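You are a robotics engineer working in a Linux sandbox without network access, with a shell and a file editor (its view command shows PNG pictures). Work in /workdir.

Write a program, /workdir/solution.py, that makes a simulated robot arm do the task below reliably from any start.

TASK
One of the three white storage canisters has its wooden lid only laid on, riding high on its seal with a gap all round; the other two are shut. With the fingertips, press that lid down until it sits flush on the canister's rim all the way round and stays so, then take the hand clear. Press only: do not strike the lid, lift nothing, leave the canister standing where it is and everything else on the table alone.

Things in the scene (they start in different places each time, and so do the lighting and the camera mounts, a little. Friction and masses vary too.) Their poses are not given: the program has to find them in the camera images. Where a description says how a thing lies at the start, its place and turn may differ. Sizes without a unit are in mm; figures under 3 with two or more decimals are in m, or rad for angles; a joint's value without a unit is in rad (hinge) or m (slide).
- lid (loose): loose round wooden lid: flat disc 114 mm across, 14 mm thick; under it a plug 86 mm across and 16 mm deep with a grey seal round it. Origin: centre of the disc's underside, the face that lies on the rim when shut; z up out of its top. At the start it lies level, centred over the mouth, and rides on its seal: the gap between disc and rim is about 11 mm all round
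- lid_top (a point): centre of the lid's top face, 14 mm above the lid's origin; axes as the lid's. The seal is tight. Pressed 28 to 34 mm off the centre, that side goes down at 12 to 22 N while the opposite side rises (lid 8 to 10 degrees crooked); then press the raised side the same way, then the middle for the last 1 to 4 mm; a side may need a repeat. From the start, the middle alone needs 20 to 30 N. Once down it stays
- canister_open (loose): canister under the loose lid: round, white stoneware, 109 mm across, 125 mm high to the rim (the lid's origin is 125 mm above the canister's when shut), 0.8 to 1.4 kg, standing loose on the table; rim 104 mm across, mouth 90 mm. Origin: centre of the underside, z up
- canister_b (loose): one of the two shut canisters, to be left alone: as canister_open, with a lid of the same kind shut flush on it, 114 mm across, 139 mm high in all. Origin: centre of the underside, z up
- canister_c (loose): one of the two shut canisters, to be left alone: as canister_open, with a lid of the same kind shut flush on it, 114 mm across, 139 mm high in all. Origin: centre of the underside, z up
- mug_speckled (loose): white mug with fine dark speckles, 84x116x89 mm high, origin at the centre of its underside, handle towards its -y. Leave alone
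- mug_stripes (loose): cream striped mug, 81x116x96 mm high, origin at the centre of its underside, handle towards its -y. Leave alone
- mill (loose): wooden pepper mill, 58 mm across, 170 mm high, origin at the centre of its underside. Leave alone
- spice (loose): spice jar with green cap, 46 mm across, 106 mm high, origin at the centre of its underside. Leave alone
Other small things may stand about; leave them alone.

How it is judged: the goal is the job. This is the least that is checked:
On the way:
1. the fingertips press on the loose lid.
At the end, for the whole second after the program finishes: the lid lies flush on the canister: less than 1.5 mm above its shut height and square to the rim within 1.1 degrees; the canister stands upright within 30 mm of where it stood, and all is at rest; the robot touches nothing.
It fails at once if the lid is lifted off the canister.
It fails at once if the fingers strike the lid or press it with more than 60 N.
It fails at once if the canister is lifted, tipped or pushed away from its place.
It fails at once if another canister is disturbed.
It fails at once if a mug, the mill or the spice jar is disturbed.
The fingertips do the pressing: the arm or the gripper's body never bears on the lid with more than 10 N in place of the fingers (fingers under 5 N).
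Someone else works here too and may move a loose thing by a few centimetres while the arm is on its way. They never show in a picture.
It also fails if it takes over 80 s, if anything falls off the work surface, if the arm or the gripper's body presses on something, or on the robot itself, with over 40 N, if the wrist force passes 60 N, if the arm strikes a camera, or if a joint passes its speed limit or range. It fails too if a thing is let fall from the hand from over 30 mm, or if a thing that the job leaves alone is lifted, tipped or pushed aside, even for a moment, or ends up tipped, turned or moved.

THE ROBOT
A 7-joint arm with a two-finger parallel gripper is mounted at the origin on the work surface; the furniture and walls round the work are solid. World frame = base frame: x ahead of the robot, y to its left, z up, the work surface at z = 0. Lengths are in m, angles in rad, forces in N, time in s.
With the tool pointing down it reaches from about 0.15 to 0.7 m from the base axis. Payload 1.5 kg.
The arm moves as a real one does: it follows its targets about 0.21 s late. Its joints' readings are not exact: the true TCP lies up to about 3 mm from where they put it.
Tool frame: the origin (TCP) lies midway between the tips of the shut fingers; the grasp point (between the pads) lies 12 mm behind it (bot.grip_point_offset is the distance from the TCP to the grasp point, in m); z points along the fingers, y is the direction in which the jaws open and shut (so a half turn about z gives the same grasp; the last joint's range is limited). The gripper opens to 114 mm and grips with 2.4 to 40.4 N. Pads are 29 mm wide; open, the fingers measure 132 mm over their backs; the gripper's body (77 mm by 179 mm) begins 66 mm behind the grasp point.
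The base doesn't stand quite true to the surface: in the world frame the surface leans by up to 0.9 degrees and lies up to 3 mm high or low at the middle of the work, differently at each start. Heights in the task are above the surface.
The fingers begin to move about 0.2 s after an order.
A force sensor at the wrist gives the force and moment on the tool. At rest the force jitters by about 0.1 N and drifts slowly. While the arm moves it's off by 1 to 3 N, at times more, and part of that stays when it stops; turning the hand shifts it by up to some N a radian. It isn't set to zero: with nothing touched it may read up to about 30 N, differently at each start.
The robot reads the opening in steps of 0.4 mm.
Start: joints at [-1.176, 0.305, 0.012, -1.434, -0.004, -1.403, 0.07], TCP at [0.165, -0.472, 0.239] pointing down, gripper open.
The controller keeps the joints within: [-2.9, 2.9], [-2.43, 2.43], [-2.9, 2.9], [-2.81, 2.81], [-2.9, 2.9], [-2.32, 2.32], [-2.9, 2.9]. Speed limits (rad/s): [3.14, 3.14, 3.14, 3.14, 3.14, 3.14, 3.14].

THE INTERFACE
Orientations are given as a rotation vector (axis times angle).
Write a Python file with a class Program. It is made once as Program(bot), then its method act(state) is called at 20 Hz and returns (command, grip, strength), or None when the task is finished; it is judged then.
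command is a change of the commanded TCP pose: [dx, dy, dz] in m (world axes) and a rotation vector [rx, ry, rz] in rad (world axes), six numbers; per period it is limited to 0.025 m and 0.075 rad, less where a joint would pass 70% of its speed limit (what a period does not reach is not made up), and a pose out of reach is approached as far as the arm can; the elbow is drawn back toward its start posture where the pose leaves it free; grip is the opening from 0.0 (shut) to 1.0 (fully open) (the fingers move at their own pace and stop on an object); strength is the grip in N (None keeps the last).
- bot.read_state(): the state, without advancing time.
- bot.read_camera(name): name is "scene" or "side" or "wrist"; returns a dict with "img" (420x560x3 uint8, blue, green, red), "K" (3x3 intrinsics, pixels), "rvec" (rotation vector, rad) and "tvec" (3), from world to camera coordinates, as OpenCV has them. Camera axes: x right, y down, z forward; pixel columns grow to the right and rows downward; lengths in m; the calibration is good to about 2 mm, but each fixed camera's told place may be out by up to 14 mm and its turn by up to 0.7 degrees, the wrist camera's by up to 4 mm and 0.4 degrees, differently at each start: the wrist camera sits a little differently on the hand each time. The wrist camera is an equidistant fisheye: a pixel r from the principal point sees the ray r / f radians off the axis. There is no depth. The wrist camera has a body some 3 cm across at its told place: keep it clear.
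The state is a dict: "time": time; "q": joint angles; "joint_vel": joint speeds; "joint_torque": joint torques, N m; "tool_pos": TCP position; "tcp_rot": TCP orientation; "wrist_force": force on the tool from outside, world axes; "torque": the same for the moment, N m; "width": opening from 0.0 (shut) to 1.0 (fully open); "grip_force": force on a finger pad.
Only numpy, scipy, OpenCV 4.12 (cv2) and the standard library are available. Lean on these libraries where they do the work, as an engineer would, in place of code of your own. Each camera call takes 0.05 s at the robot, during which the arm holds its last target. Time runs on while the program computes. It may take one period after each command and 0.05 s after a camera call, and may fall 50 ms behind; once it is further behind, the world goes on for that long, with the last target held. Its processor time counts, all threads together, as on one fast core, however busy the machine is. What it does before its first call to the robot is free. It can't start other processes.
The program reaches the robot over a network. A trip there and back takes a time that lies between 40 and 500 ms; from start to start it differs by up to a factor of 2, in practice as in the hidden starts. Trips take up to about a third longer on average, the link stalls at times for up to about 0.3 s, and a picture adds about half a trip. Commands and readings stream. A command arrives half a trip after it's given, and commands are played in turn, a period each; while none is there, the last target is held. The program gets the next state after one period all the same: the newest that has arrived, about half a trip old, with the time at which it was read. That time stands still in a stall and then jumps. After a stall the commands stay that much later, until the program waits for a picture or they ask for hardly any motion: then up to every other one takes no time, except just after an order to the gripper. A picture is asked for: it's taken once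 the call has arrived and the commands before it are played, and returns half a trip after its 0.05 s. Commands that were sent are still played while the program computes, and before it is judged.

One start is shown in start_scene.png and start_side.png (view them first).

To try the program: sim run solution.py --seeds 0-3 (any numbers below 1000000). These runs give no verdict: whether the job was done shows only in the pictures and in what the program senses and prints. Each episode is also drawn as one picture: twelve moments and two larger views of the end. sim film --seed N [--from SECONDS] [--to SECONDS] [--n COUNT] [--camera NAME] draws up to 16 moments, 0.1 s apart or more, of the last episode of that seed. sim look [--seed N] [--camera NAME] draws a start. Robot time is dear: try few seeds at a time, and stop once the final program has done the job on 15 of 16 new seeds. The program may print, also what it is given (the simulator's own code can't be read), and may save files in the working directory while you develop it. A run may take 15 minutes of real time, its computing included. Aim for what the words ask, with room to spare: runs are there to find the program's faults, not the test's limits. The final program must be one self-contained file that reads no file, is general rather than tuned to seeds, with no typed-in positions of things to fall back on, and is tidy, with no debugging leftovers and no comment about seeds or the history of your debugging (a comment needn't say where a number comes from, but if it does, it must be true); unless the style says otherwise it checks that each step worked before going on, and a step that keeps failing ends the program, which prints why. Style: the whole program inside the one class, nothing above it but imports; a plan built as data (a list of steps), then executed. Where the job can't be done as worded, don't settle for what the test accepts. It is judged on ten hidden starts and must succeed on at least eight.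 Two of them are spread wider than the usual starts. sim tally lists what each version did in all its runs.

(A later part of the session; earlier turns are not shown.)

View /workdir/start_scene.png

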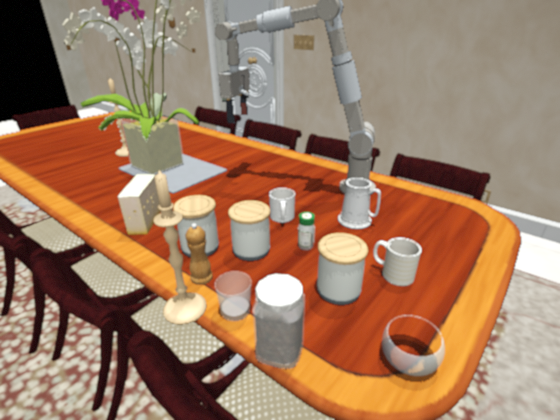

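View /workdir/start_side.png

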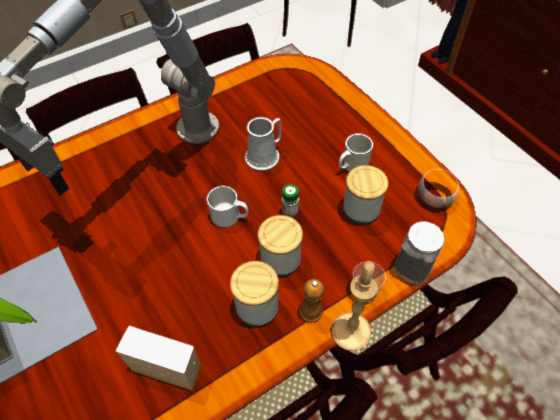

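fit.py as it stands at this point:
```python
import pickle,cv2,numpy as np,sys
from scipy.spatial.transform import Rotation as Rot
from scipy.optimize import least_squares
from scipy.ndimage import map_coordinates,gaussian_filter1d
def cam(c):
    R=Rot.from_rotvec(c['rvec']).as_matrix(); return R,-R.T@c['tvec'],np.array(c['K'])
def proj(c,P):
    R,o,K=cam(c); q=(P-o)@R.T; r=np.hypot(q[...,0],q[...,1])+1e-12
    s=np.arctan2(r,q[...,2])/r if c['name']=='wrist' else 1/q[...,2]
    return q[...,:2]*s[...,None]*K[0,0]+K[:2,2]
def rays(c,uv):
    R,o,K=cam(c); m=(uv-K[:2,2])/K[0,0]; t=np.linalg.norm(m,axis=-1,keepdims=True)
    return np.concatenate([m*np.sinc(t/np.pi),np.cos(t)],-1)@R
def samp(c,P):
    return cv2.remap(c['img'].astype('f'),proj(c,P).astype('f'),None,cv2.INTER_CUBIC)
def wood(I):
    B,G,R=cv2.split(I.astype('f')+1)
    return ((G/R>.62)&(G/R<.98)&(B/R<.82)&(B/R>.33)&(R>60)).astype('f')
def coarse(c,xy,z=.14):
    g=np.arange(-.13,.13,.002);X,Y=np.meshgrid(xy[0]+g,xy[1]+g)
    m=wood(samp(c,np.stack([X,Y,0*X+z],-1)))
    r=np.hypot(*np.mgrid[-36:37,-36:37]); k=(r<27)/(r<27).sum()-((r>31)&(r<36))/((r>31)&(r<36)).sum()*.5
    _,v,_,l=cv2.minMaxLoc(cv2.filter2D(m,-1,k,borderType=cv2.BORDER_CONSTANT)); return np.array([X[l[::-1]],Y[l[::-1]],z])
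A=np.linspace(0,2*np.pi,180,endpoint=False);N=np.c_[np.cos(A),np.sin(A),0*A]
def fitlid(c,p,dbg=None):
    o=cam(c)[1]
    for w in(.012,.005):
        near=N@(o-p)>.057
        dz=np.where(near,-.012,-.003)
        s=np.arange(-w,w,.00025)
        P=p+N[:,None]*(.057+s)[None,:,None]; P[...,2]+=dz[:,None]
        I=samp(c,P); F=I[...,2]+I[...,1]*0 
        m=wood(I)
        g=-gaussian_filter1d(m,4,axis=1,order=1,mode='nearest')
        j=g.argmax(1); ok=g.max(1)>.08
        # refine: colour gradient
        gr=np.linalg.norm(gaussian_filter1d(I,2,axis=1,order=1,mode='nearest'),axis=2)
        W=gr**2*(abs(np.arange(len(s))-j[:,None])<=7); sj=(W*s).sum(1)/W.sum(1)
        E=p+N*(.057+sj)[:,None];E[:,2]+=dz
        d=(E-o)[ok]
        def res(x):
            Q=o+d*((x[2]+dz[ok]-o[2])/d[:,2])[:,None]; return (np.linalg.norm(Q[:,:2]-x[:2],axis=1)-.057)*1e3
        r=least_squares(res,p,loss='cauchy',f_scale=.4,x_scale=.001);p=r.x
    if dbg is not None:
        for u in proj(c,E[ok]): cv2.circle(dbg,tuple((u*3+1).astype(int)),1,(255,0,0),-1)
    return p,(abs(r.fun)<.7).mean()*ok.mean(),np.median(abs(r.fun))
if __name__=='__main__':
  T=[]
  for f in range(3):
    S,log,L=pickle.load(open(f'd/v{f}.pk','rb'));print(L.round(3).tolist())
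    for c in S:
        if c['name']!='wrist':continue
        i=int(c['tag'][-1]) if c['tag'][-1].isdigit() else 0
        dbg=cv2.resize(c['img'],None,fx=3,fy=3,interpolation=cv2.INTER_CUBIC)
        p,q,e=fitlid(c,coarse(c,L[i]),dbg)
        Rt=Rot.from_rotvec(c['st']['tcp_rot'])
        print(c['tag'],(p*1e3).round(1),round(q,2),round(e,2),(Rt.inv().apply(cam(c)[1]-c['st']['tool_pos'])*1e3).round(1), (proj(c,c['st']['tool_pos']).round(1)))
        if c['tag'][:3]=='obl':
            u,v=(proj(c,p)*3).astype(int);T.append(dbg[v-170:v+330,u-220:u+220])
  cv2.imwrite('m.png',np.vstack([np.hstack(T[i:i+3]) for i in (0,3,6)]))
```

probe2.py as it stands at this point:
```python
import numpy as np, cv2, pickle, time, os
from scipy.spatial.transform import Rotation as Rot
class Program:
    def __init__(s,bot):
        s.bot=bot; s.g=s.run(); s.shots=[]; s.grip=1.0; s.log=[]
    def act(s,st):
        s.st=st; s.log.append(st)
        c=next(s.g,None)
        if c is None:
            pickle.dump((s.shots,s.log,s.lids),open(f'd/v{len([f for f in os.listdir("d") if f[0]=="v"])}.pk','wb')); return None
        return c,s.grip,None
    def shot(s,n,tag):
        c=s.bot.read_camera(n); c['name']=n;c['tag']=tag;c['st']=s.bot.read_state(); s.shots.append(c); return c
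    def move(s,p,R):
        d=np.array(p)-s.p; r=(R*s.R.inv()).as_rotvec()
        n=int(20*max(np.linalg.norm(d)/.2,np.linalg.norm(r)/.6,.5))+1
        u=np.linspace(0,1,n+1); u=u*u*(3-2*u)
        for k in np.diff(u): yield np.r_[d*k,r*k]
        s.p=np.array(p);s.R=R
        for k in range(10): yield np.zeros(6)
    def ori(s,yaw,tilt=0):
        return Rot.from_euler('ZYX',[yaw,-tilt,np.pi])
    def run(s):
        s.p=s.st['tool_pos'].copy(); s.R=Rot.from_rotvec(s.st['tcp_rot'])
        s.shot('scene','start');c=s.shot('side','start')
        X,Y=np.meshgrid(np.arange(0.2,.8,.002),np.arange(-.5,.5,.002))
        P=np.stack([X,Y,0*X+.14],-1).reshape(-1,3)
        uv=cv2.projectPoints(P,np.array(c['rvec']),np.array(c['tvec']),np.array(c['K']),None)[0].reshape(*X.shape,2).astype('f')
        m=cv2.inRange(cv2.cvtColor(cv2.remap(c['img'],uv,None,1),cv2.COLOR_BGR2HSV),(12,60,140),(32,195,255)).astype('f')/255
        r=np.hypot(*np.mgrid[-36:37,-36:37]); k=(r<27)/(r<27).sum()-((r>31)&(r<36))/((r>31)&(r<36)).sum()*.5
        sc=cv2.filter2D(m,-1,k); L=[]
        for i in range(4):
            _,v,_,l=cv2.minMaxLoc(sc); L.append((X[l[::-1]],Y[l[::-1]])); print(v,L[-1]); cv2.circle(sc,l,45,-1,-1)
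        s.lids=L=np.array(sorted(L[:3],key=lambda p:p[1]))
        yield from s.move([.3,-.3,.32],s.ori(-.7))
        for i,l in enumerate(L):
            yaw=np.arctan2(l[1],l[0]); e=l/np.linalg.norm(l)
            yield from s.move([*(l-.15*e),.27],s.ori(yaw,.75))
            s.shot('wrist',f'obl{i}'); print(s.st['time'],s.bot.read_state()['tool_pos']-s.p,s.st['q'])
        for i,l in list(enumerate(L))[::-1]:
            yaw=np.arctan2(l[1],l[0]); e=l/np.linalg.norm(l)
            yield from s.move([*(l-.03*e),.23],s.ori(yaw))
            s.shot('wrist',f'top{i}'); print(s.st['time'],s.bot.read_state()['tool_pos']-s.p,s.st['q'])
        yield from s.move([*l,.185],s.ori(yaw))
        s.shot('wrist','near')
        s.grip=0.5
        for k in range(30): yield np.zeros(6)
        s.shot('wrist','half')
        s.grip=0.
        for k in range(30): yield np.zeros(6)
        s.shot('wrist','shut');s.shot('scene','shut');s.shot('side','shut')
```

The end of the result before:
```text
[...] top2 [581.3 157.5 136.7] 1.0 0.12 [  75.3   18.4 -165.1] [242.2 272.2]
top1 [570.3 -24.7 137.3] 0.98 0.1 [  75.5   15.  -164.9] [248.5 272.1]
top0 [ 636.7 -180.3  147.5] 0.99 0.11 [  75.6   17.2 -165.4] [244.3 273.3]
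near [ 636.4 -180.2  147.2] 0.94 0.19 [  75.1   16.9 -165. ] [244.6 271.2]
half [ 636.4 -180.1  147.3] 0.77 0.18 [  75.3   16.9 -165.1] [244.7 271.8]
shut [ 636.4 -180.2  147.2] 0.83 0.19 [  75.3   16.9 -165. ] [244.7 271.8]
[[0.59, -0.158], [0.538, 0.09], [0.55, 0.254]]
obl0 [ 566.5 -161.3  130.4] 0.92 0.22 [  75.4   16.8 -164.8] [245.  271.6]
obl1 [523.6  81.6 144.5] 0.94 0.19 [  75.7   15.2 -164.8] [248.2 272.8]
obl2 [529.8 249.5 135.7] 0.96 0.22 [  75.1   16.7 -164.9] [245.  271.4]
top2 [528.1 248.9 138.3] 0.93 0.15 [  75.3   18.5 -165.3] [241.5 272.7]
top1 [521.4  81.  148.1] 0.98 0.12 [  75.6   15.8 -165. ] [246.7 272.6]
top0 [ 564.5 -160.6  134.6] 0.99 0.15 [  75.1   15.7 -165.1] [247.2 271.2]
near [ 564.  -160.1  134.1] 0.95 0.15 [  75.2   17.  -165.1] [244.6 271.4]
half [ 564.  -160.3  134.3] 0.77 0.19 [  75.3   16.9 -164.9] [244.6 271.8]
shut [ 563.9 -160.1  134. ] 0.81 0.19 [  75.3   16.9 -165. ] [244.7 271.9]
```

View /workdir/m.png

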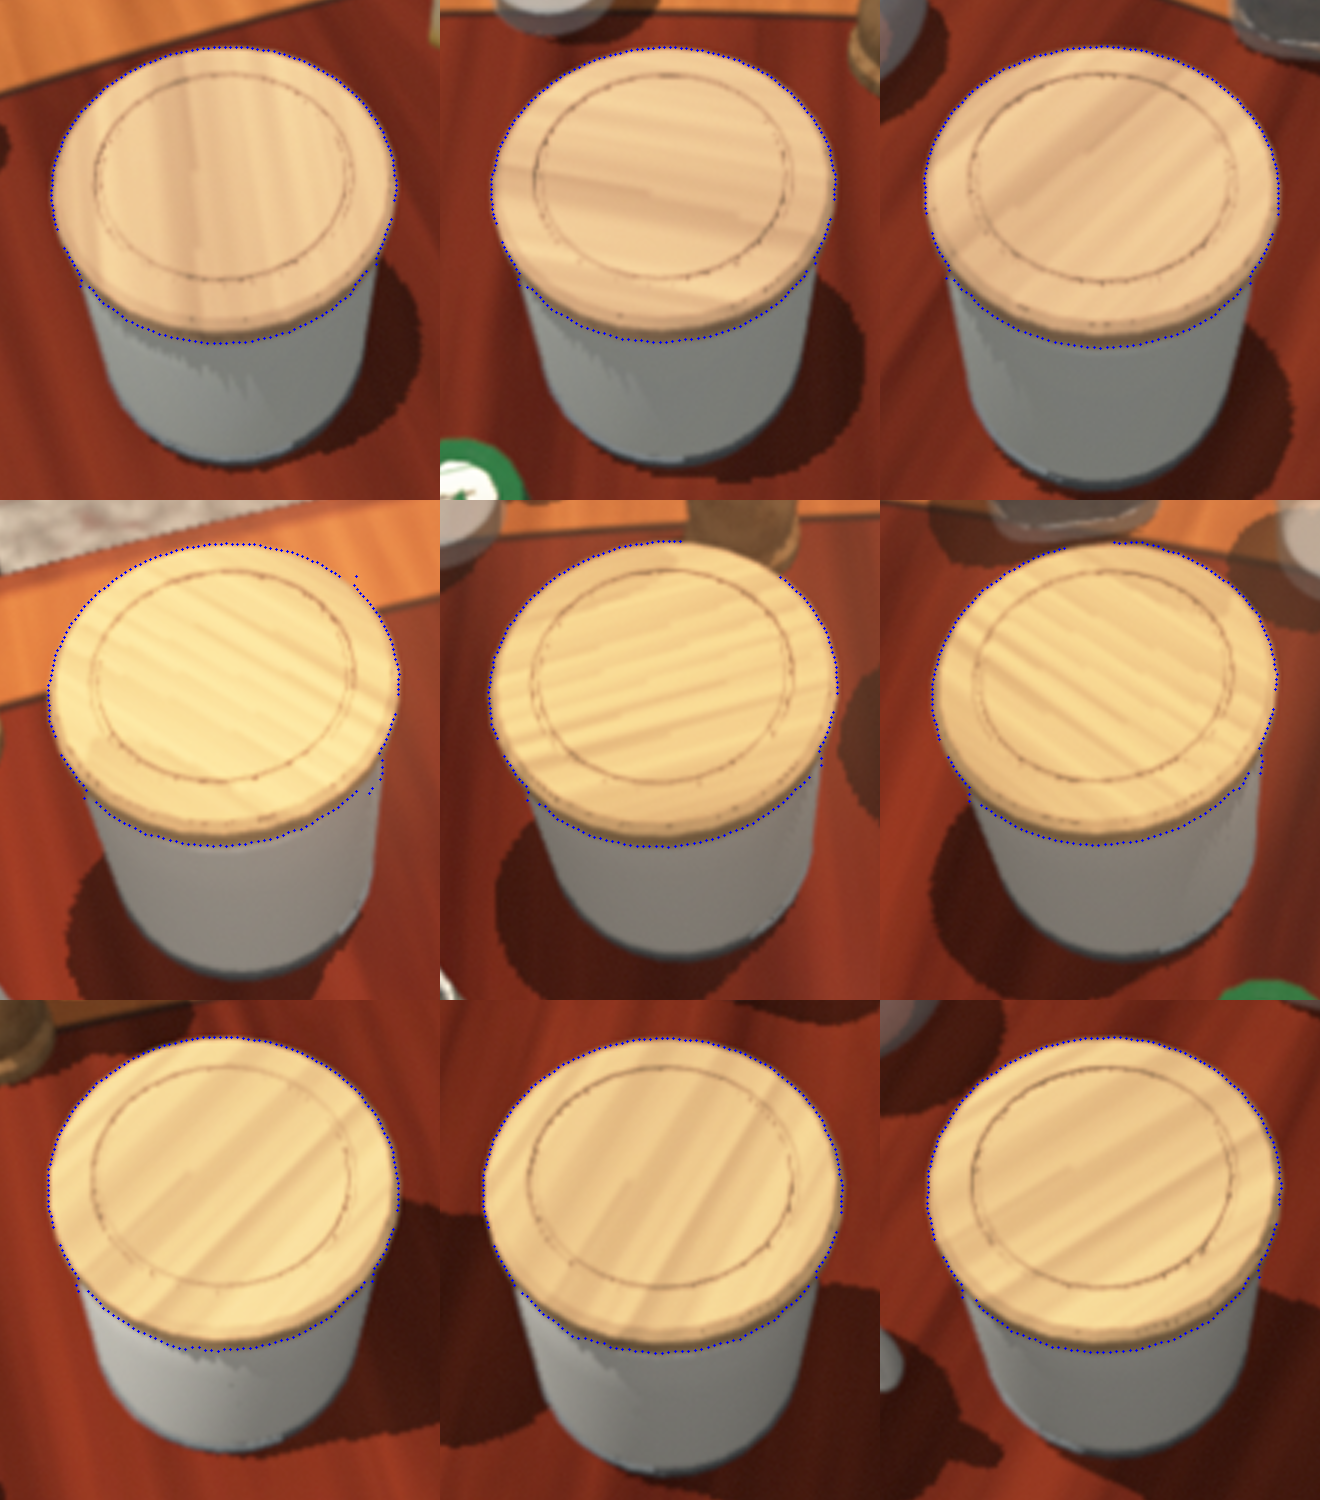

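```bash
cd /workdir; python3 - <<'E'
a=open('fit.py').read().split("if __name__")[0]
b=open('probe2.py').read()
b=b.split("        yield from s.move([.3,-.3,.32]")[0].replace('d/v{','d/w{').replace('=="v"','=="w"').replace('s.log.append(st)','s.log.append(dict(st,cmd=getattr(s,"p",st["tool_pos"]).copy()))')
b+='''        yield from s.move([.3,-.3,.32],s.ori(-.7))
        F=[]
        for i,l in enumerate(L):
            yaw=np.arctan2(l[1],l[0]); e=l/np.linalg.norm(l)
            yield from s.move([*(l-.03*e),.23],s.ori(yaw))
            c=s.shot('wrist',f'top{i}'); F.append(fitlid(c,coarse(c,l))[0])
        print(F); p=max(F,key=lambda p:p[2]); yaw=np.arctan2(p[1],p[0]); e=p*[1,1,0];e/=np.linalg.norm(e)
        yield from s.move(p-.13*e+[0,0,.09],s.ori(yaw,.75))
        s.shot('wrist','oblA')
        s.grip=.5
        yield from s.move(p+[0,0,.05],s.ori(yaw))
        yield from s.move(p+[0,0,.015],s.ori(yaw))
        c=s.shot('wrist','near'); p=fitlid(c,coarse(c,p))[0]; print(p)
        yield from s.move(s.p+(p+[0,0,.009]-c['st']['tool_pos']),s.R)
        f0=np.mean([l['wrist_force'] for l in s.log[-4:]],0); s.f0=f0
        while s.st['wrist_force'][2]-f0[2]<33 and s.p[2]>p[2]-.03:
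            s.p[2]-=.0001; yield np.array([0,0,-.0001,0,0,0])
        for k in range(20): yield np.zeros(6)
        s.shot('wrist','down')
        for k in range(60):
            s.p[2]+=.0002; yield np.array([0,0,.0002,0,0,0])
        yield from s.move(s.p+[0,0,.05],s.R)
        s.grip=1
        yield from s.move(p-.13*e+[0,0,.09],s.ori(yaw,.75))
        s.shot('wrist','oblB')
'''
open('probe3.py','w').write(a+b)
E
sim run probe3.py --seeds 0-2
cat > pl.py <<'E'
import pickle,numpy as np,sys
for f in sys.argv[1:]:
    S,log,L=pickle.load(open(f,'rb'))
    t0=[c for c in S if c['tag']=='near'][0]['st']
    print(f)
    for l in [l for l in log if t0['time']+1<l['time']][:380:5]:
        print(round(l['time'],2),round(l['cmd'][2]*1e3,1),(l['tool_pos']*1e3).round(1),(l['wrist_force']-t0['wrist_force']).round(1),(l['torque']-t0['torque']).round(2),l['tcp_rot'].round(3),round(l['width'],3))
E
python3 pl.py d/w0.pk d/w1.pk
```

```text
seed 0: ran (39.98 s, 0.07 s of it while the program computed)
  peaks (forces smoothed over 0.04 s; joint_speed as a share of its limit): {'wrist_N': 35.04, 'joint_speed': 0.35}
  printed:
    1.0 (np.float64(0.5700000000000003), np.float64(-0.21199999999999974))
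    1.0 (np.float64(0.5420000000000003), np.float64(0.01800000000000046))
    0.9995229244232178 (np.float64(0.5140000000000002), np.float64(0.25600000000000067))
    0.3916849195957184 (np.float64(0.8000000000000005), np.float64(0.0640000000000005))
    [array([ 0.57095572, -0.21042402,  0.13956898]), array([0.5463197 , 0.01666759, 0.14146757]), array([0.52538409, 0.24251436, 0.15405493])]
    [0.52554751 0.24219461 0.15443185]
seed 1: ran (42.24 s, 0.08 s of it while the program computed)
  peaks (forces smoothed over 0.04 s; joint_speed as a share of its limit): {'wrist_N': 35.25, 'joint_speed': 0.41}
  printed:
    1.0 (np.float64(0.6380000000000003), np.float64(-0.19199999999999973))
    1.0 (np.float64(0.5940000000000003), np.float64(0.14200000000000057))
    0.9947519302368164 (np.float64(0.5820000000000003), np.float64(-0.03599999999999959))
    0.3916849195957184 (np.float64(0.8000000000000005), np.float64(0.03800000000000048))
    [array([ 0.63660431, -0.18028894,  0.14733272]), array([ 0.57021023, -0.02467057,  0.13725176]), array([0.58128016, 0.15751826, 0.13668698])]
    [ 0.63654013 -0.18045998  0.14760703]
seed 2: ran (38.66 s, 0.05 s of it while the program computed)
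  peaks (forces smoothed over 0.04 s; joint_speed as a share of its limit): {'wrist_N': 35.2, 'joint_speed': 0.38}
  printed:
    1.0 (np.float64(0.5900000000000003), np.float64(-0.1579999999999997))
    1.0 (np.float64(0.5500000000000003), np.float64(0.25400000000000067))
    0.9985687136650085 (np.float64(0.5380000000000003), np.float64(0.09000000000000052))
    0.28025248646736145 (np.float64(0.8000000000000005), np.float64(-0.3679999999999999))
    [array([ 0.56435238, -0.16064783,  0.13443991]), array([0.521317  , 0.08095484, 0.14808176]), array([0.52816294, 0.24882501, 0.1383331 ])]
    [0.52124993 0.08108724 0.1481051 ]
seed 0 drawn, picture: /workdir/pics/film_10_0.png
seed 1 drawn, picture: /workdir/pics/film_10_1.png
seed 2 drawn, picture: /workdir/pics/film_10_2.png
3 run
d/w0.pk
14.13 163.0 [525.  241.9 162.9] [-0.4  0.2 -0.3] [0.   0.   0.01] [3.064 0.665 0.   ] 0.499
14.38 162.5 [525.4 242.1 163.2] [-0.6 -0.1 -0.4] [-0. -0.  0.] [3.065e+00 6.650e-01 2.000e-03] 0.499
14.63 162.0 [525.5 242.2 162.9] [-0.6 -0.4 -0.4] [-0.    0.01  0.01] [3.065e+00 6.650e-01 2.000e-03] 0.499
14.88 161.5 [525.7 242.3 162.6] [-0.7 -0.2 -0.5] [0.01 0.   0.01] [3.065e+00 6.650e-01 3.000e-03] 0.499
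15.13 161.0 [525.9 242.4 162.3] [-0.6  0.  -0.2] [-0.    0.02  0.  ] [3.065 0.665 0.004] 0.499
15.38 160.5 [526.1 242.5 162. ] [-0.7 -0.3 -0.4] [-0.01  0.02  0.02] [3.065 0.665 0.005] 0.499
15.63 160.0 [526.3 242.6 161.7] [-0.3 -0.3 -0.4] [-0.01  0.01 -0.  ] [3.065 0.665 0.006] 0.499
15.88 159.5 [525.9 242.4 160.8] [-0.3 -0.1 -0.5] [0.   0.01 0.01] [3.065 0.665 0.004] 0.499
16.13 159.0 [525.6 242.2 160. ] [-0.6  0.  -0.3] [0.01 0.01 0.01] [3.065e+00 6.650e-01 3.000e-03] 0.499
16.38 158.5 [525.5 242.2 159.4] [-0.8 -0.  -0.1] [-0.    0.01  0.01] [3.065e+00 6.650e-01 2.000e-03] 0.499
16.63 158.0 [525.5 242.2 158.9] [-0.5 -0.  -0.3] [ 0.01  0.01 -0.  ] [3.065e+00 6.650e-01 2.000e-03] 0.499
16.88 157.5 [525.5 242.2 158.4] [-0.2  0.  -0.3] [ 0. -0.  0.] [3.065e+00 6.650e-01 2.000e-03] 0.499
17.12 157.0 [525.5 242.2 157.9] [-0.4 -0.1 -0.1] [-0.  0. -0.] [3.065e+00 6.650e-01 2.000e-03] 0.499
17.38 156.5 [525.5 242.2 157.4] [-0.2 -0.2 -0.3] [ 0. -0. -0.] [3.065e+00 6.650e-01 2.000e-03] 0.499
17.63 156.0 [525.5 242.2 156.9] [-0.5 -0.1 -0.8] [-0.01  0.01  0.  ] [3.065e+00 6.650e-01 2.000e-03] 0.499
17.88 155.5 [525.5 242.1 156.4] [-0.7 -0.1 -0.6] [0.   0.   0.01] [3.065e+00 6.650e-01 2.000e-03] 0.499
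18.13 155.0 [525.5 242.2 155.9] [-0.5 -0.1 -0.2] [-0.  0.  0.] [3.065e+00 6.650e-01 2.000e-03] 0.499
18.38 154.5 [525.5 242.2 155.4] [-0.2  0.1 -0.4] [-0.01  0.    0.  ] [3.065e+00 6.650e-01 2.000e-03] 0.499
18.63 154.0 [525.5 242.2 154.9] [-0.3 -0.3 -0.7] [-0.    0.    0.01] [3.065e+00 6.650e-01 2.000e-03] 0.499
18.88 153.5 [525.5 242.2 154.4] [-0.2 -0.2 -0.2] [-0.01 -0.    0.  ] [3.065e+00 6.650e-01 2.000e-03] 0.499
19.14 153.0 [525.5 242.2 154. ] [-0.6 -0.5 -0.1] [0.   0.02 0.  ] [3.065e+00 6.650e-01 2.000e-03] 0.499
19.38 152.5 [525.5 242.2 153.7] [-0.6 -0.1  0.7] [0.02 0.04 0.01] [3.065e+00 6.660e-01 3.000e-03] 0.499
19.63 152.0 [525.5 242.1 153.3] [-0.1  0.2  1.6] [ 0.03  0.01 -0.  ] [3.064e+00 6.690e-01 3.000e-03] 0.499
19.88 151.5 [525.5 242.1 153.1] [-0.4  0.1  3.3] [0.01 0.01 0.  ] [3.063e+00 6.700e-01 3.000e-03] 0.499
20.12 151.0 [525.5 242.  152.9] [-0.6  0.1  5.3] [ 0.   -0.    0.03] [3.064e+00 6.690e-01 3.000e-03] 0.499
20.38 150.5 [525.5 242.  152.8] [-0.5  0.1  6.1] [0.01 0.01 0.03] [3.064e+00 6.690e-01 3.000e-03] 0.499
20.63 150.0 [525.6 242.  152.7] [-0.5  0.   6.7] [0.   0.04 0.03] [3.064 0.668 0.004] 0.499
20.88 149.5 [525.6 242.  152.6] [-0.9  0.   7.8] [-0.    0.08  0.04] [3.064 0.668 0.004] 0.499
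21.13 149.0 [525.6 242.1 152.4] [-1.   0.2  8.3] [-0.02  0.13  0.03] [3.064 0.668 0.005] 0.499
21.38 148.5 [525.6 242.1 152.4] [-1.5  0.   9.7] [-0.04  0.17  0.03] [3.063 0.668 0.005] 0.499
21.63 148.0 [525.6 242.1 152.2] [-1.6 -0.   9.7] [-0.04  0.21  0.03] [3.064 0.668 0.006] 0.499
21.88 147.5 [525.6 242.1 152.1] [-1.9  0.2 11. ] [-0.04  0.24  0.04] [3.064 0.669 0.006] 0.499
22.14 147.0 [525.6 242.1 151.8] [-1.8  0.2 11.7] [-0.06  0.3   0.06] [3.064 0.669 0.006] 0.499
22.38 146.5 [525.6 242.2 151.5] [-2.2  0.  12. ] [-0.06  0.32  0.05] [3.063 0.669 0.006] 0.499
22.63 146.0 [525.6 242.2 151.2] [-2.6 -0.  11.9] [-0.09  0.33  0.06] [3.063 0.669 0.007] 0.499
22.88 145.5 [525.6 242.2 151. ] [-2.3  0.3 12.2] [-0.08  0.35  0.07] [3.063 0.67  0.007] 0.499
23.13 145.0 [525.3 242.4 147.8] [-0.4  0.1  5.3] [0.04 0.05 0.1 ] [3.064 0.67  0.004] 0.499
23.38 144.5 [525.4 242.4 145.2] [-0.4  0.1  2.9] [0.04 0.03 0.05] [3.064e+00 6.680e-01 2.000e-03] 0.499
23.63 144.0 [525.3 242.4 144.5] [-0.3 -0.2  1.7] [0.02 0.01 0.07] [3.065e+00 6.660e-01 1.000e-03] 0.499
23.88 143.5 [525.4 242.4 143.9] [-0.6  0.1  1.3] [-0.02 -0.    0.  ] [3.065e+00 6.640e-01 2.000e-03] 0.499
24.06 143.0 [525.4 242.4 143.9] [-0.9  0.1  1.7] [0.   0.02 0.01] [3.065e+00 6.640e-01 2.000e-03] 0.499
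24.38 142.5 [525.4 242.4 143.4] [-0.5 -0.4  1. ] [0.05 0.05 0.  ] [3.065e+00 6.650e-01 2.000e-03] 0.499
24.63 142.0 [525.4 242.3 143.3] [-0.9  0.4  1.9] [0.04 0.03 0.03] [3.065e+00 6.660e-01 2.000e-03] 0.499
24.88 141.5 [525.5 242.3 142.7] [-0.7  0.3  2.9] [0.13 0.1  0.03] [3.065e+00 6.660e-01 3.000e-03] 0.499
25.12 141.0 [525.5 242.3 142.7] [-1.   0.1  4.3] [0.21 0.13 0.03] [3.065e+00 6.660e-01 3.000e-03] 0.499
25.38 140.5 [525.5 242.3 142.6] [-0.9  0.4  5.6] [0.27 0.19 0.04] [3.065e+00 6.660e-01 3.000e-03] 0.499
25.63 140.0 [525.5 242.3 142.5] [-1.1  0.2  7. ] [0.28 0.22 0.04] [3.065e+00 6.660e-01 3.000e-03] 0.499
25.89 139.5 [525.5 242.2 142.5] [-1.5  0.4  8.3] [0.33 0.33 0.07] [3.065e+00 6.660e-01 3.000e-03] 0.499
26.13 139.0 [525.5 242.2 142.5] [-2.1  0.1  9.3] [0.35 0.42 0.07] [3.065 0.667 0.004] 0.499
26.38 138.5 [525.5 242.2 142.4] [-2.6 -0.1 10.7] [0.36 0.51 0.09] [3.065 0.667 0.004] 0.499
26.63 138.0 [525.5 242.2 142.4] [-2.6  0.  11.9] [0.38 0.61 0.11] [3.066 0.667 0.004] 0.499
26.88 137.5 [525.5 242.2 142.4] [-3.2 -0.2 13.4] [0.41 0.71 0.12] [3.066 0.667 0.005] 0.499
27.13 137.0 [525.5 242.2 142.3] [-3.4 -0.4 14.5] [0.43 0.8  0.13] [3.066 0.667 0.005] 0.499
27.38 136.5 [525.5 242.2 142.3] [-3.8 -0.3 15.5] [0.43 0.86 0.13] [3.066 0.667 0.005] 0.499
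27.63 136.0 [525.6 242.2 142.2] [-3.9 -0.3 16.9] [0.44 0.96 0.15] [3.066 0.668 0.006] 0.499
27.88 135.5 [525.6 242.2 142.2] [-4.4 -0.6 18. ] [0.45 1.05 0.15] [3.066 0.668 0.006] 0.499
28.13 135.0 [525.6 242.2 142.2] [-4.8 -0.6 19.6] [0.46 1.14 0.16] [3.066 0.669 0.007] 0.499
28.38 134.5 [525.6 242.2 142.1] [-5.  -0.9 20.8] [0.47 1.23 0.16] [3.066 0.669 0.007] 0.499
28.42 134.0 [525.6 242.2 142.2] [-5.3 -0.7 21.2] [0.47 1.24 0.17] [3.066 0.669 0.007] 0.499
28.88 133.5 [525.6 242.2 142.1] [-5.4 -1.2 22.6] [0.49 1.37 0.17] [3.065 0.669 0.007] 0.499
29.13 133.0 [525.6 242.3 142.1] [-6.2 -1.3 24.6] [0.5  1.49 0.19] [3.065 0.67  0.008] 0.499
29.38 132.5 [525.7 242.3 142.1] [-6.3 -1.6 25.7] [0.51 1.59 0.2 ] [3.065 0.67  0.008] 0.499
29.62 132.0 [525.7 242.3 142. ] [-6.7 -1.4 26.9] [0.53 1.68 0.21] [3.065 0.671 0.009] 0.499
29.88 131.5 [525.7 242.3 142. ] [-7.2 -1.7 28.3] [0.54 1.76 0.23] [3.065 0.671 0.009] 0.499
30.13 131.0 [525.7 242.3 142. ] [-7.6 -1.8 29.5] [0.54 1.85 0.22] [3.065 0.671 0.009] 0.499
30.38 130.5 [525.7 242.3 142. ] [-7.8 -1.8 30.5] [0.54 1.94 0.22] [3.065 0.671 0.01 ] 0.499
30.63 130.0 [525.7 242.3 141.9] [-8.3 -2.2 31.5] [0.53 2.04 0.23] [3.065 0.671 0.01 ] 0.499
30.88 129.5 [525.7 242.3 141.9] [-8.7 -2.1 32.3] [0.49 2.13 0.23] [3.065 0.671 0.01 ] 0.499
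31.13 129.0 [525.8 242.3 141.9] [-9.1 -2.6 32.5] [0.49 2.21 0.27] [3.065 0.673 0.011] 0.499
31.39 128.6 [525.8 242.3 141.9] [-9.4 -2.6 33.2] [0.49 2.31 0.29] [3.065 0.674 0.011] 0.499
31.63 128.6 [525.8 242.3 141.9] [-9.5 -2.8 33.4] [0.46 2.39 0.3 ] [3.065 0.674 0.011] 0.499
31.82 128.6 [525.8 242.3 141.9] [-9.5 -2.7 33.7] [0.47 2.42 0.3 ] [3.065 0.674 0.011] 0.499
32.13 128.6 [525.8 242.3 141.9] [-9.7 -2.7 33.5] [0.47 2.41 0.3 ] [3.065 0.674 0.011] 0.499
32.6 128.8 [525.8 242.3 141.9] [-9.8 -2.6 33.7] [0.47 2.41 0.31] [3.065 0.674 0.011] 0.499
32.85 129.8 [525.8 242.3 141.9] [-10.   -2.9  33.5] [0.47 2.4  0.3 ] [3.065 0.674 0.011] 0.499
33.11 130.8 [525.8 242.3 141.9] [-9.9 -2.7 33.7] [0.46 2.4  0.31] [3.065 0.674 0.011] 0.499
d/w1.pk
14.63 156.7 [521.1  81.1 157.1] [0.4 0.4 0.1] [ 0.   -0.01  0.01] [3.129e+00 2.340e-01 1.000e-03] 0.499
14.88 156.2 [521.2  81.1 157. ] [ 0.4  0.5 -0.2] [-0.01 -0.    0.01] [3.129e+00 2.340e-01 1.000e-03] 0.499
15.12 155.7 [521.2  81.1 156.7] [0.3 0.6 0. ] [-0.01 -0.01 -0.  ] [3.129e+00 2.340e-01 2.000e-03] 0.499
15.38 155.2 [521.1  81.1 156.2] [ 0.2  0.8 -0.1] [-0.  0.  0.] [3.129e+00 2.340e-01 1.000e-03] 0.499
15.63 154.7 [521.1  81.1 155.6] [0.2 0.9 0.3] [-0.01  0.01 -0.  ] [3.129e+00 2.340e-01 1.000e-03] 0.499
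15.88 154.2 [521.2  81.1 155.2] [0.5 0.8 0.1] [-0.01 -0.    0.01] [3.129e+00 2.340e-01 1.000e-03] 0.499
16.13 153.7 [521.2  81.1 154.7] [0.2 0.7 0.2] [-0.   -0.01  0.01] [3.129e+00 2.340e-01 1.000e-03] 0.499
16.38 153.2 [521.2  81.1 154.2] [0.2 0.6 0.4] [-0.01 -0.    0.01] [3.129e+00 2.340e-01 1.000e-03] 0.499
16.62 152.7 [521.2  81.1 153.7] [ 0.   0.7 -0. ] [-0.01 -0.   -0.  ] [3.129e+00 2.340e-01 1.000e-03] 0.499
16.79 152.2 [521.2  81.1 153.4] [0.5 0.4 0. ] [ 0.01 -0.    0.01] [3.129e+00 2.340e-01 1.000e-03] 0.499
17.12 151.7 [521.2  81.1 152.8] [ 0.4  0.4 -0.4] [-0.01 -0.01 -0.01] [3.129e+00 2.340e-01 1.000e-03] 0.499
17.38 151.2 [521.1  81.1 152.3] [0.2 0.6 0. ] [-0.  0.  0.] [3.129e+00 2.340e-01 1.000e-03] 0.499
17.62 150.7 [521.2  81.1 151.7] [ 0.4  0.2 -0.1] [ 0. -0. -0.] [3.129e+00 2.340e-01 1.000e-03] 0.499
17.89 150.2 [521.2  81.1 151.2] [ 0.2  0.5 -0.3] [ 0.  0. -0.] [3.129e+00 2.340e-01 1.000e-03] 0.499
18.12 149.7 [521.2  81.1 150.8] [ 0.6  0.3 -0. ] [ 0.01 -0.01  0.01] [3.129e+00 2.340e-01 1.000e-03] 0.499
18.38 149.2 [521.1  81.1 150.2] [0.6 0.2 0.2] [-0.01 -0.01 -0.  ] [3.129e+00 2.340e-01 1.000e-03] 0.499
18.62 148.7 [521.2  81.1 149.7] [0.5 0.4 0.1] [-0.01 -0.01  0.01] [3.129e+00 2.340e-01 1.000e-03] 0.499
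18.88 148.2 [521.2  81.2 149.4] [0.3 0.6 0.7] [0.02 0.02 0.01] [3.129e+00 2.340e-01 2.000e-03] 0.499
18.97 147.7 [521.2  81.2 149.3] [0.3 0.9 1. ] [0.04 0.03 0.  ] [3.129e+00 2.340e-01 2.000e-03] 0.499
19.38 147.2 [521.2  81.1 148.8] [0.3 0.7 2.3] [ 0.02  0.01 -0.02] [3.129e+00 2.290e-01 2.000e-03] 0.499
19.62 146.7 [521.2  81.  148.5] [-0.2  0.8  4.2] [ 0.02  0.   -0.05] [3.128e+00 2.310e-01 2.000e-03] 0.499
19.88 146.2 [521.2  81.  148.4] [-0.2  1.1  6.2] [ 0.03  0.01 -0.04] [3.128e+00 2.320e-01 2.000e-03] 0.499
20.12 145.7 [521.2  81.  148.2] [0.1 0.9 6.5] [ 0.01  0.   -0.04] [3.128e+00 2.330e-01 2.000e-03] 0.499
20.38 145.2 [521.2  81.  148.1] [-0.5  0.9  7.6] [ 0.02  0.04 -0.04] [3.128e+00 2.330e-01 3.000e-03] 0.499
20.63 144.7 [521.2  81.  148. ] [-0.7  1.2  8.7] [ 0.02  0.11 -0.04] [3.128e+00 2.330e-01 3.000e-03] 0.499
20.88 144.2 [521.2  81.  147.8] [-0.9  1.1  9. ] [ 0.02  0.14 -0.04] [3.128e+00 2.330e-01 3.000e-03] 0.499
21.13 143.7 [521.3  81.1 147.7] [-1.1  1.1 10. ] [ 0.03  0.19 -0.04] [3.128 0.233 0.004] 0.499
21.38 143.2 [521.3  81.1 147.4] [-1.3  1.3 10.7] [ 0.07  0.24 -0.05] [3.128 0.233 0.004] 0.499
21.62 142.7 [521.3  81.1 147.3] [-1.6  1.4 12.1] [ 0.04  0.32 -0.06] [3.128 0.233 0.004] 0.499
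21.88 142.2 [521.2  81.2 146.7] [-1.5  1.  12. ] [ 0.07  0.29 -0.08] [3.129 0.232 0.004] 0.499
22.13 141.7 [521.2  81.3 145.4] [-0.6  0.9  8.7] [ 0.11  0.19 -0.11] [3.129e+00 2.310e-01 3.000e-03] 0.499
22.38 141.2 [521.1  81.4 143.3] [0.3 0.8 5.3] [ 0.12  0.02 -0.12] [3.129e+00 2.310e-01 2.000e-03] 0.499
22.63 140.7 [521.1  81.4 141.5] [0.  0.7 2.9] [ 0.12  0.02 -0.05] [3.129e+00 2.340e-01 1.000e-03] 0.499
22.89 140.2 [521.   81.4 141.2] [0.  0.4 3.6] [ 0.08  0.04 -0.05] [3.129e+00 2.340e-01 1.000e-03] 0.499
23.12 139.7 [521.   81.4 140.8] [-0.2  0.9  4.2] [ 0.12  0.05 -0.07] [3.129e+00 2.340e-01 1.000e-03] 0.499
23.38 139.2 [521.   81.4 140.4] [0.  1.1 4.5] [ 0.14  0.05 -0.12] [3.129e+00 2.320e-01 1.000e-03] 0.499
23.63 138.7 [521.   81.4 139.5] [-0.3  1.1  3.7] [ 0.13  0.04 -0.05] [3.129e+00 2.370e-01 1.000e-03] 0.499
23.88 138.2 [521.   81.3 139.3] [-0.1  1.   3.6] [ 0.19  0.02 -0.08] [3.129e+00 2.350e-01 1.000e-03] 0.499
24.12 137.7 [521.   81.3 138.9] [-0.2  1.4  4.7] [ 0.13  0.05 -0.06] [3.129e+00 2.350e-01 1.000e-03] 0.499
24.38 137.2 [521.1  81.3 138.4] [0.2 0.6 5. ] [ 0.23  0.08 -0.03] [3.129e+00 2.350e-01 1.000e-03] 0.499
24.63 136.7 [521.2  81.3 138.3] [-0.4  0.9  6.1] [ 0.32  0.18 -0.01] [3.129e+00 2.350e-01 2.000e-03] 0.499
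24.88 136.2 [521.2  81.3 138.2] [-0.7  1.   7.5] [ 0.35  0.25 -0.01] [3.129e+00 2.350e-01 2.000e-03] 0.499
25.06 135.7 [521.2  81.3 138.2] [-1.   0.7  8.5] [ 0.36  0.32 -0.  ] [3.129e+00 2.350e-01 2.000e-03] 0.499
25.38 135.2 [521.2  81.3 138.2] [-1.4  0.7  9.9] [0.44 0.41 0.01] [3.129e+00 2.360e-01 3.000e-03] 0.499
25.63 134.7 [521.2  81.3 138.1] [-1.8  0.7 11.3] [0.49 0.5  0.  ] [3.129e+00 2.370e-01 3.000e-03] 0.499
25.88 134.2 [521.2  81.3 138.1] [-2.1  0.8 12.4] [0.53 0.59 0.02] [3.129 0.238 0.004] 0.499
26.14 133.7 [521.3  81.3 138. ] [-2.8  0.8 13.8] [0.57 0.66 0.01] [3.129 0.24  0.004] 0.499
26.38 133.2 [521.3  81.3 138. ] [-3.   0.5 14.9] [0.61 0.75 0.01] [3.129 0.241 0.005] 0.499
26.63 132.7 [521.4  81.3 138. ] [-3.3  0.6 16.3] [0.66 0.83 0.01] [3.129 0.242 0.005] 0.499
26.88 132.2 [521.4  81.3 137.9] [-3.7  0.3 17.7] [0.71 0.91 0.02] [3.129 0.243 0.006] 0.499
27.12 131.7 [521.4  81.3 137.9] [-4.1  0.5 18.7] [0.76 1.   0.01] [3.129 0.244 0.006] 0.499
27.38 131.2 [521.5  81.3 137.9] [-4.5  0.7 20. ] [0.8  1.08 0.01] [3.129 0.246 0.007] 0.499
27.63 130.7 [521.5  81.3 137.8] [-5.   0.4 21.4] [0.84 1.18 0.01] [3.129 0.247 0.007] 0.499
27.88 130.2 [521.5  81.3 137.8] [-5.2  0.5 22.9] [0.88 1.25 0.02] [3.13  0.247 0.008] 0.499
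28.12 129.7 [521.5  81.3 137.8] [-5.6  0.7 23.9] [0.93 1.33 0.04] [3.13  0.248 0.008] 0.499
28.36 129.2 [521.5  81.3 137.7] [-6.   0.7 25.2] [0.97 1.42 0.05] [3.13  0.248 0.008] 0.499
28.63 128.7 [521.6  81.3 137.7] [-6.1  0.7 26.7] [1.03 1.53 0.06] [3.13  0.248 0.009] 0.499
28.88 128.2 [521.6  81.3 137.6] [-6.8  0.7 28.2] [1.06 1.61 0.08] [3.13  0.249 0.009] 0.499
29.13 127.7 [521.6  81.3 137.6] [-7.1  0.5 29.7] [1.11 1.69 0.08] [3.13  0.249 0.009] 0.499
29.38 127.2 [521.6  81.2 137.6] [-7.6  0.3 30.7] [1.15 1.79 0.09] [3.13  0.249 0.01 ] 0.499
29.63 126.7 [521.6  81.2 137.6] [-8.   0.7 32. ] [1.19 1.87 0.1 ] [3.13 0.25 0.01] 0.499
29.88 126.4 [521.6  81.2 137.5] [-8.2  0.5 33.4] [1.22 1.96 0.11] [3.13  0.25  0.011] 0.499
30.12 126.4 [521.6  81.2 137.5] [-8.9  0.3 33.9] [1.25 2.05 0.12] [3.13  0.25  0.011] 0.499
30.38 126.4 [521.6  81.2 137.5] [-8.8  0.5 34. ] [1.23 2.08 0.13] [3.13  0.25  0.011] 0.499
30.63 126.4 [521.6  81.2 137.5] [-9.3  0.5 34. ] [1.24 2.08 0.13] [3.13  0.25  0.011] 0.499
31.29 126.8 [521.6  81.2 137.5] [-9.   0.3 34.2] [1.25 2.08 0.14] [3.13  0.25  0.011] 0.499
31.54 127.8 [521.6  81.2 137.5] [-8.9  0.3 34.1] [1.25 2.07 0.14] [3.13  0.25  0.011] 0.499
31.79 128.8 [521.6  81.3 137.5] [-8.9  0.4 34.1] [1.24 2.08 0.12] [3.13  0.25  0.011] 0.499
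32.04 129.8 [521.6  81.2 137.5] [-8.1  0.7 32.9] [1.23 1.89 0.1 ] [3.13 0.25 0.01] 0.499
32.3 130.8 [521.6  81.2 137.6] [-7.1  0.8 31.1] [1.21 1.69 0.08] [3.13  0.249 0.01 ] 0.499
32.48 131.8 [521.6  81.2 137.6] [-6.5  1.  29.4] [1.17 1.55 0.06] [3.13  0.249 0.009] 0.499
32.78 132.8 [521.5  81.2 137.7] [-5.3  1.  26.1] [1.1  1.31 0.04] [3.13  0.248 0.009] 0.499
33.05 133.8 [521.5  81.2 137.7] [-4.8  1.2 23.8] [1.04 1.12 0.01] [3.13  0.247 0.008] 0.499
33.29 134.8 [521.4  81.2 137.8] [-3.9  1.3 21.2] [0.99 0.94 0.  ] [3.13  0.244 0.007] 0.499
33.54 135.8 [521.4  81.2 137.8] [-3.3  1.7 18.5] [0.94 0.76 0.01] [3.13  0.241 0.006] 0.499
33.79 136.8 [521.3  81.2 137.9] [-2.4  1.8 16.4] [0.88 0.59 0.  ] [3.131 0.238 0.005] 0.499
```

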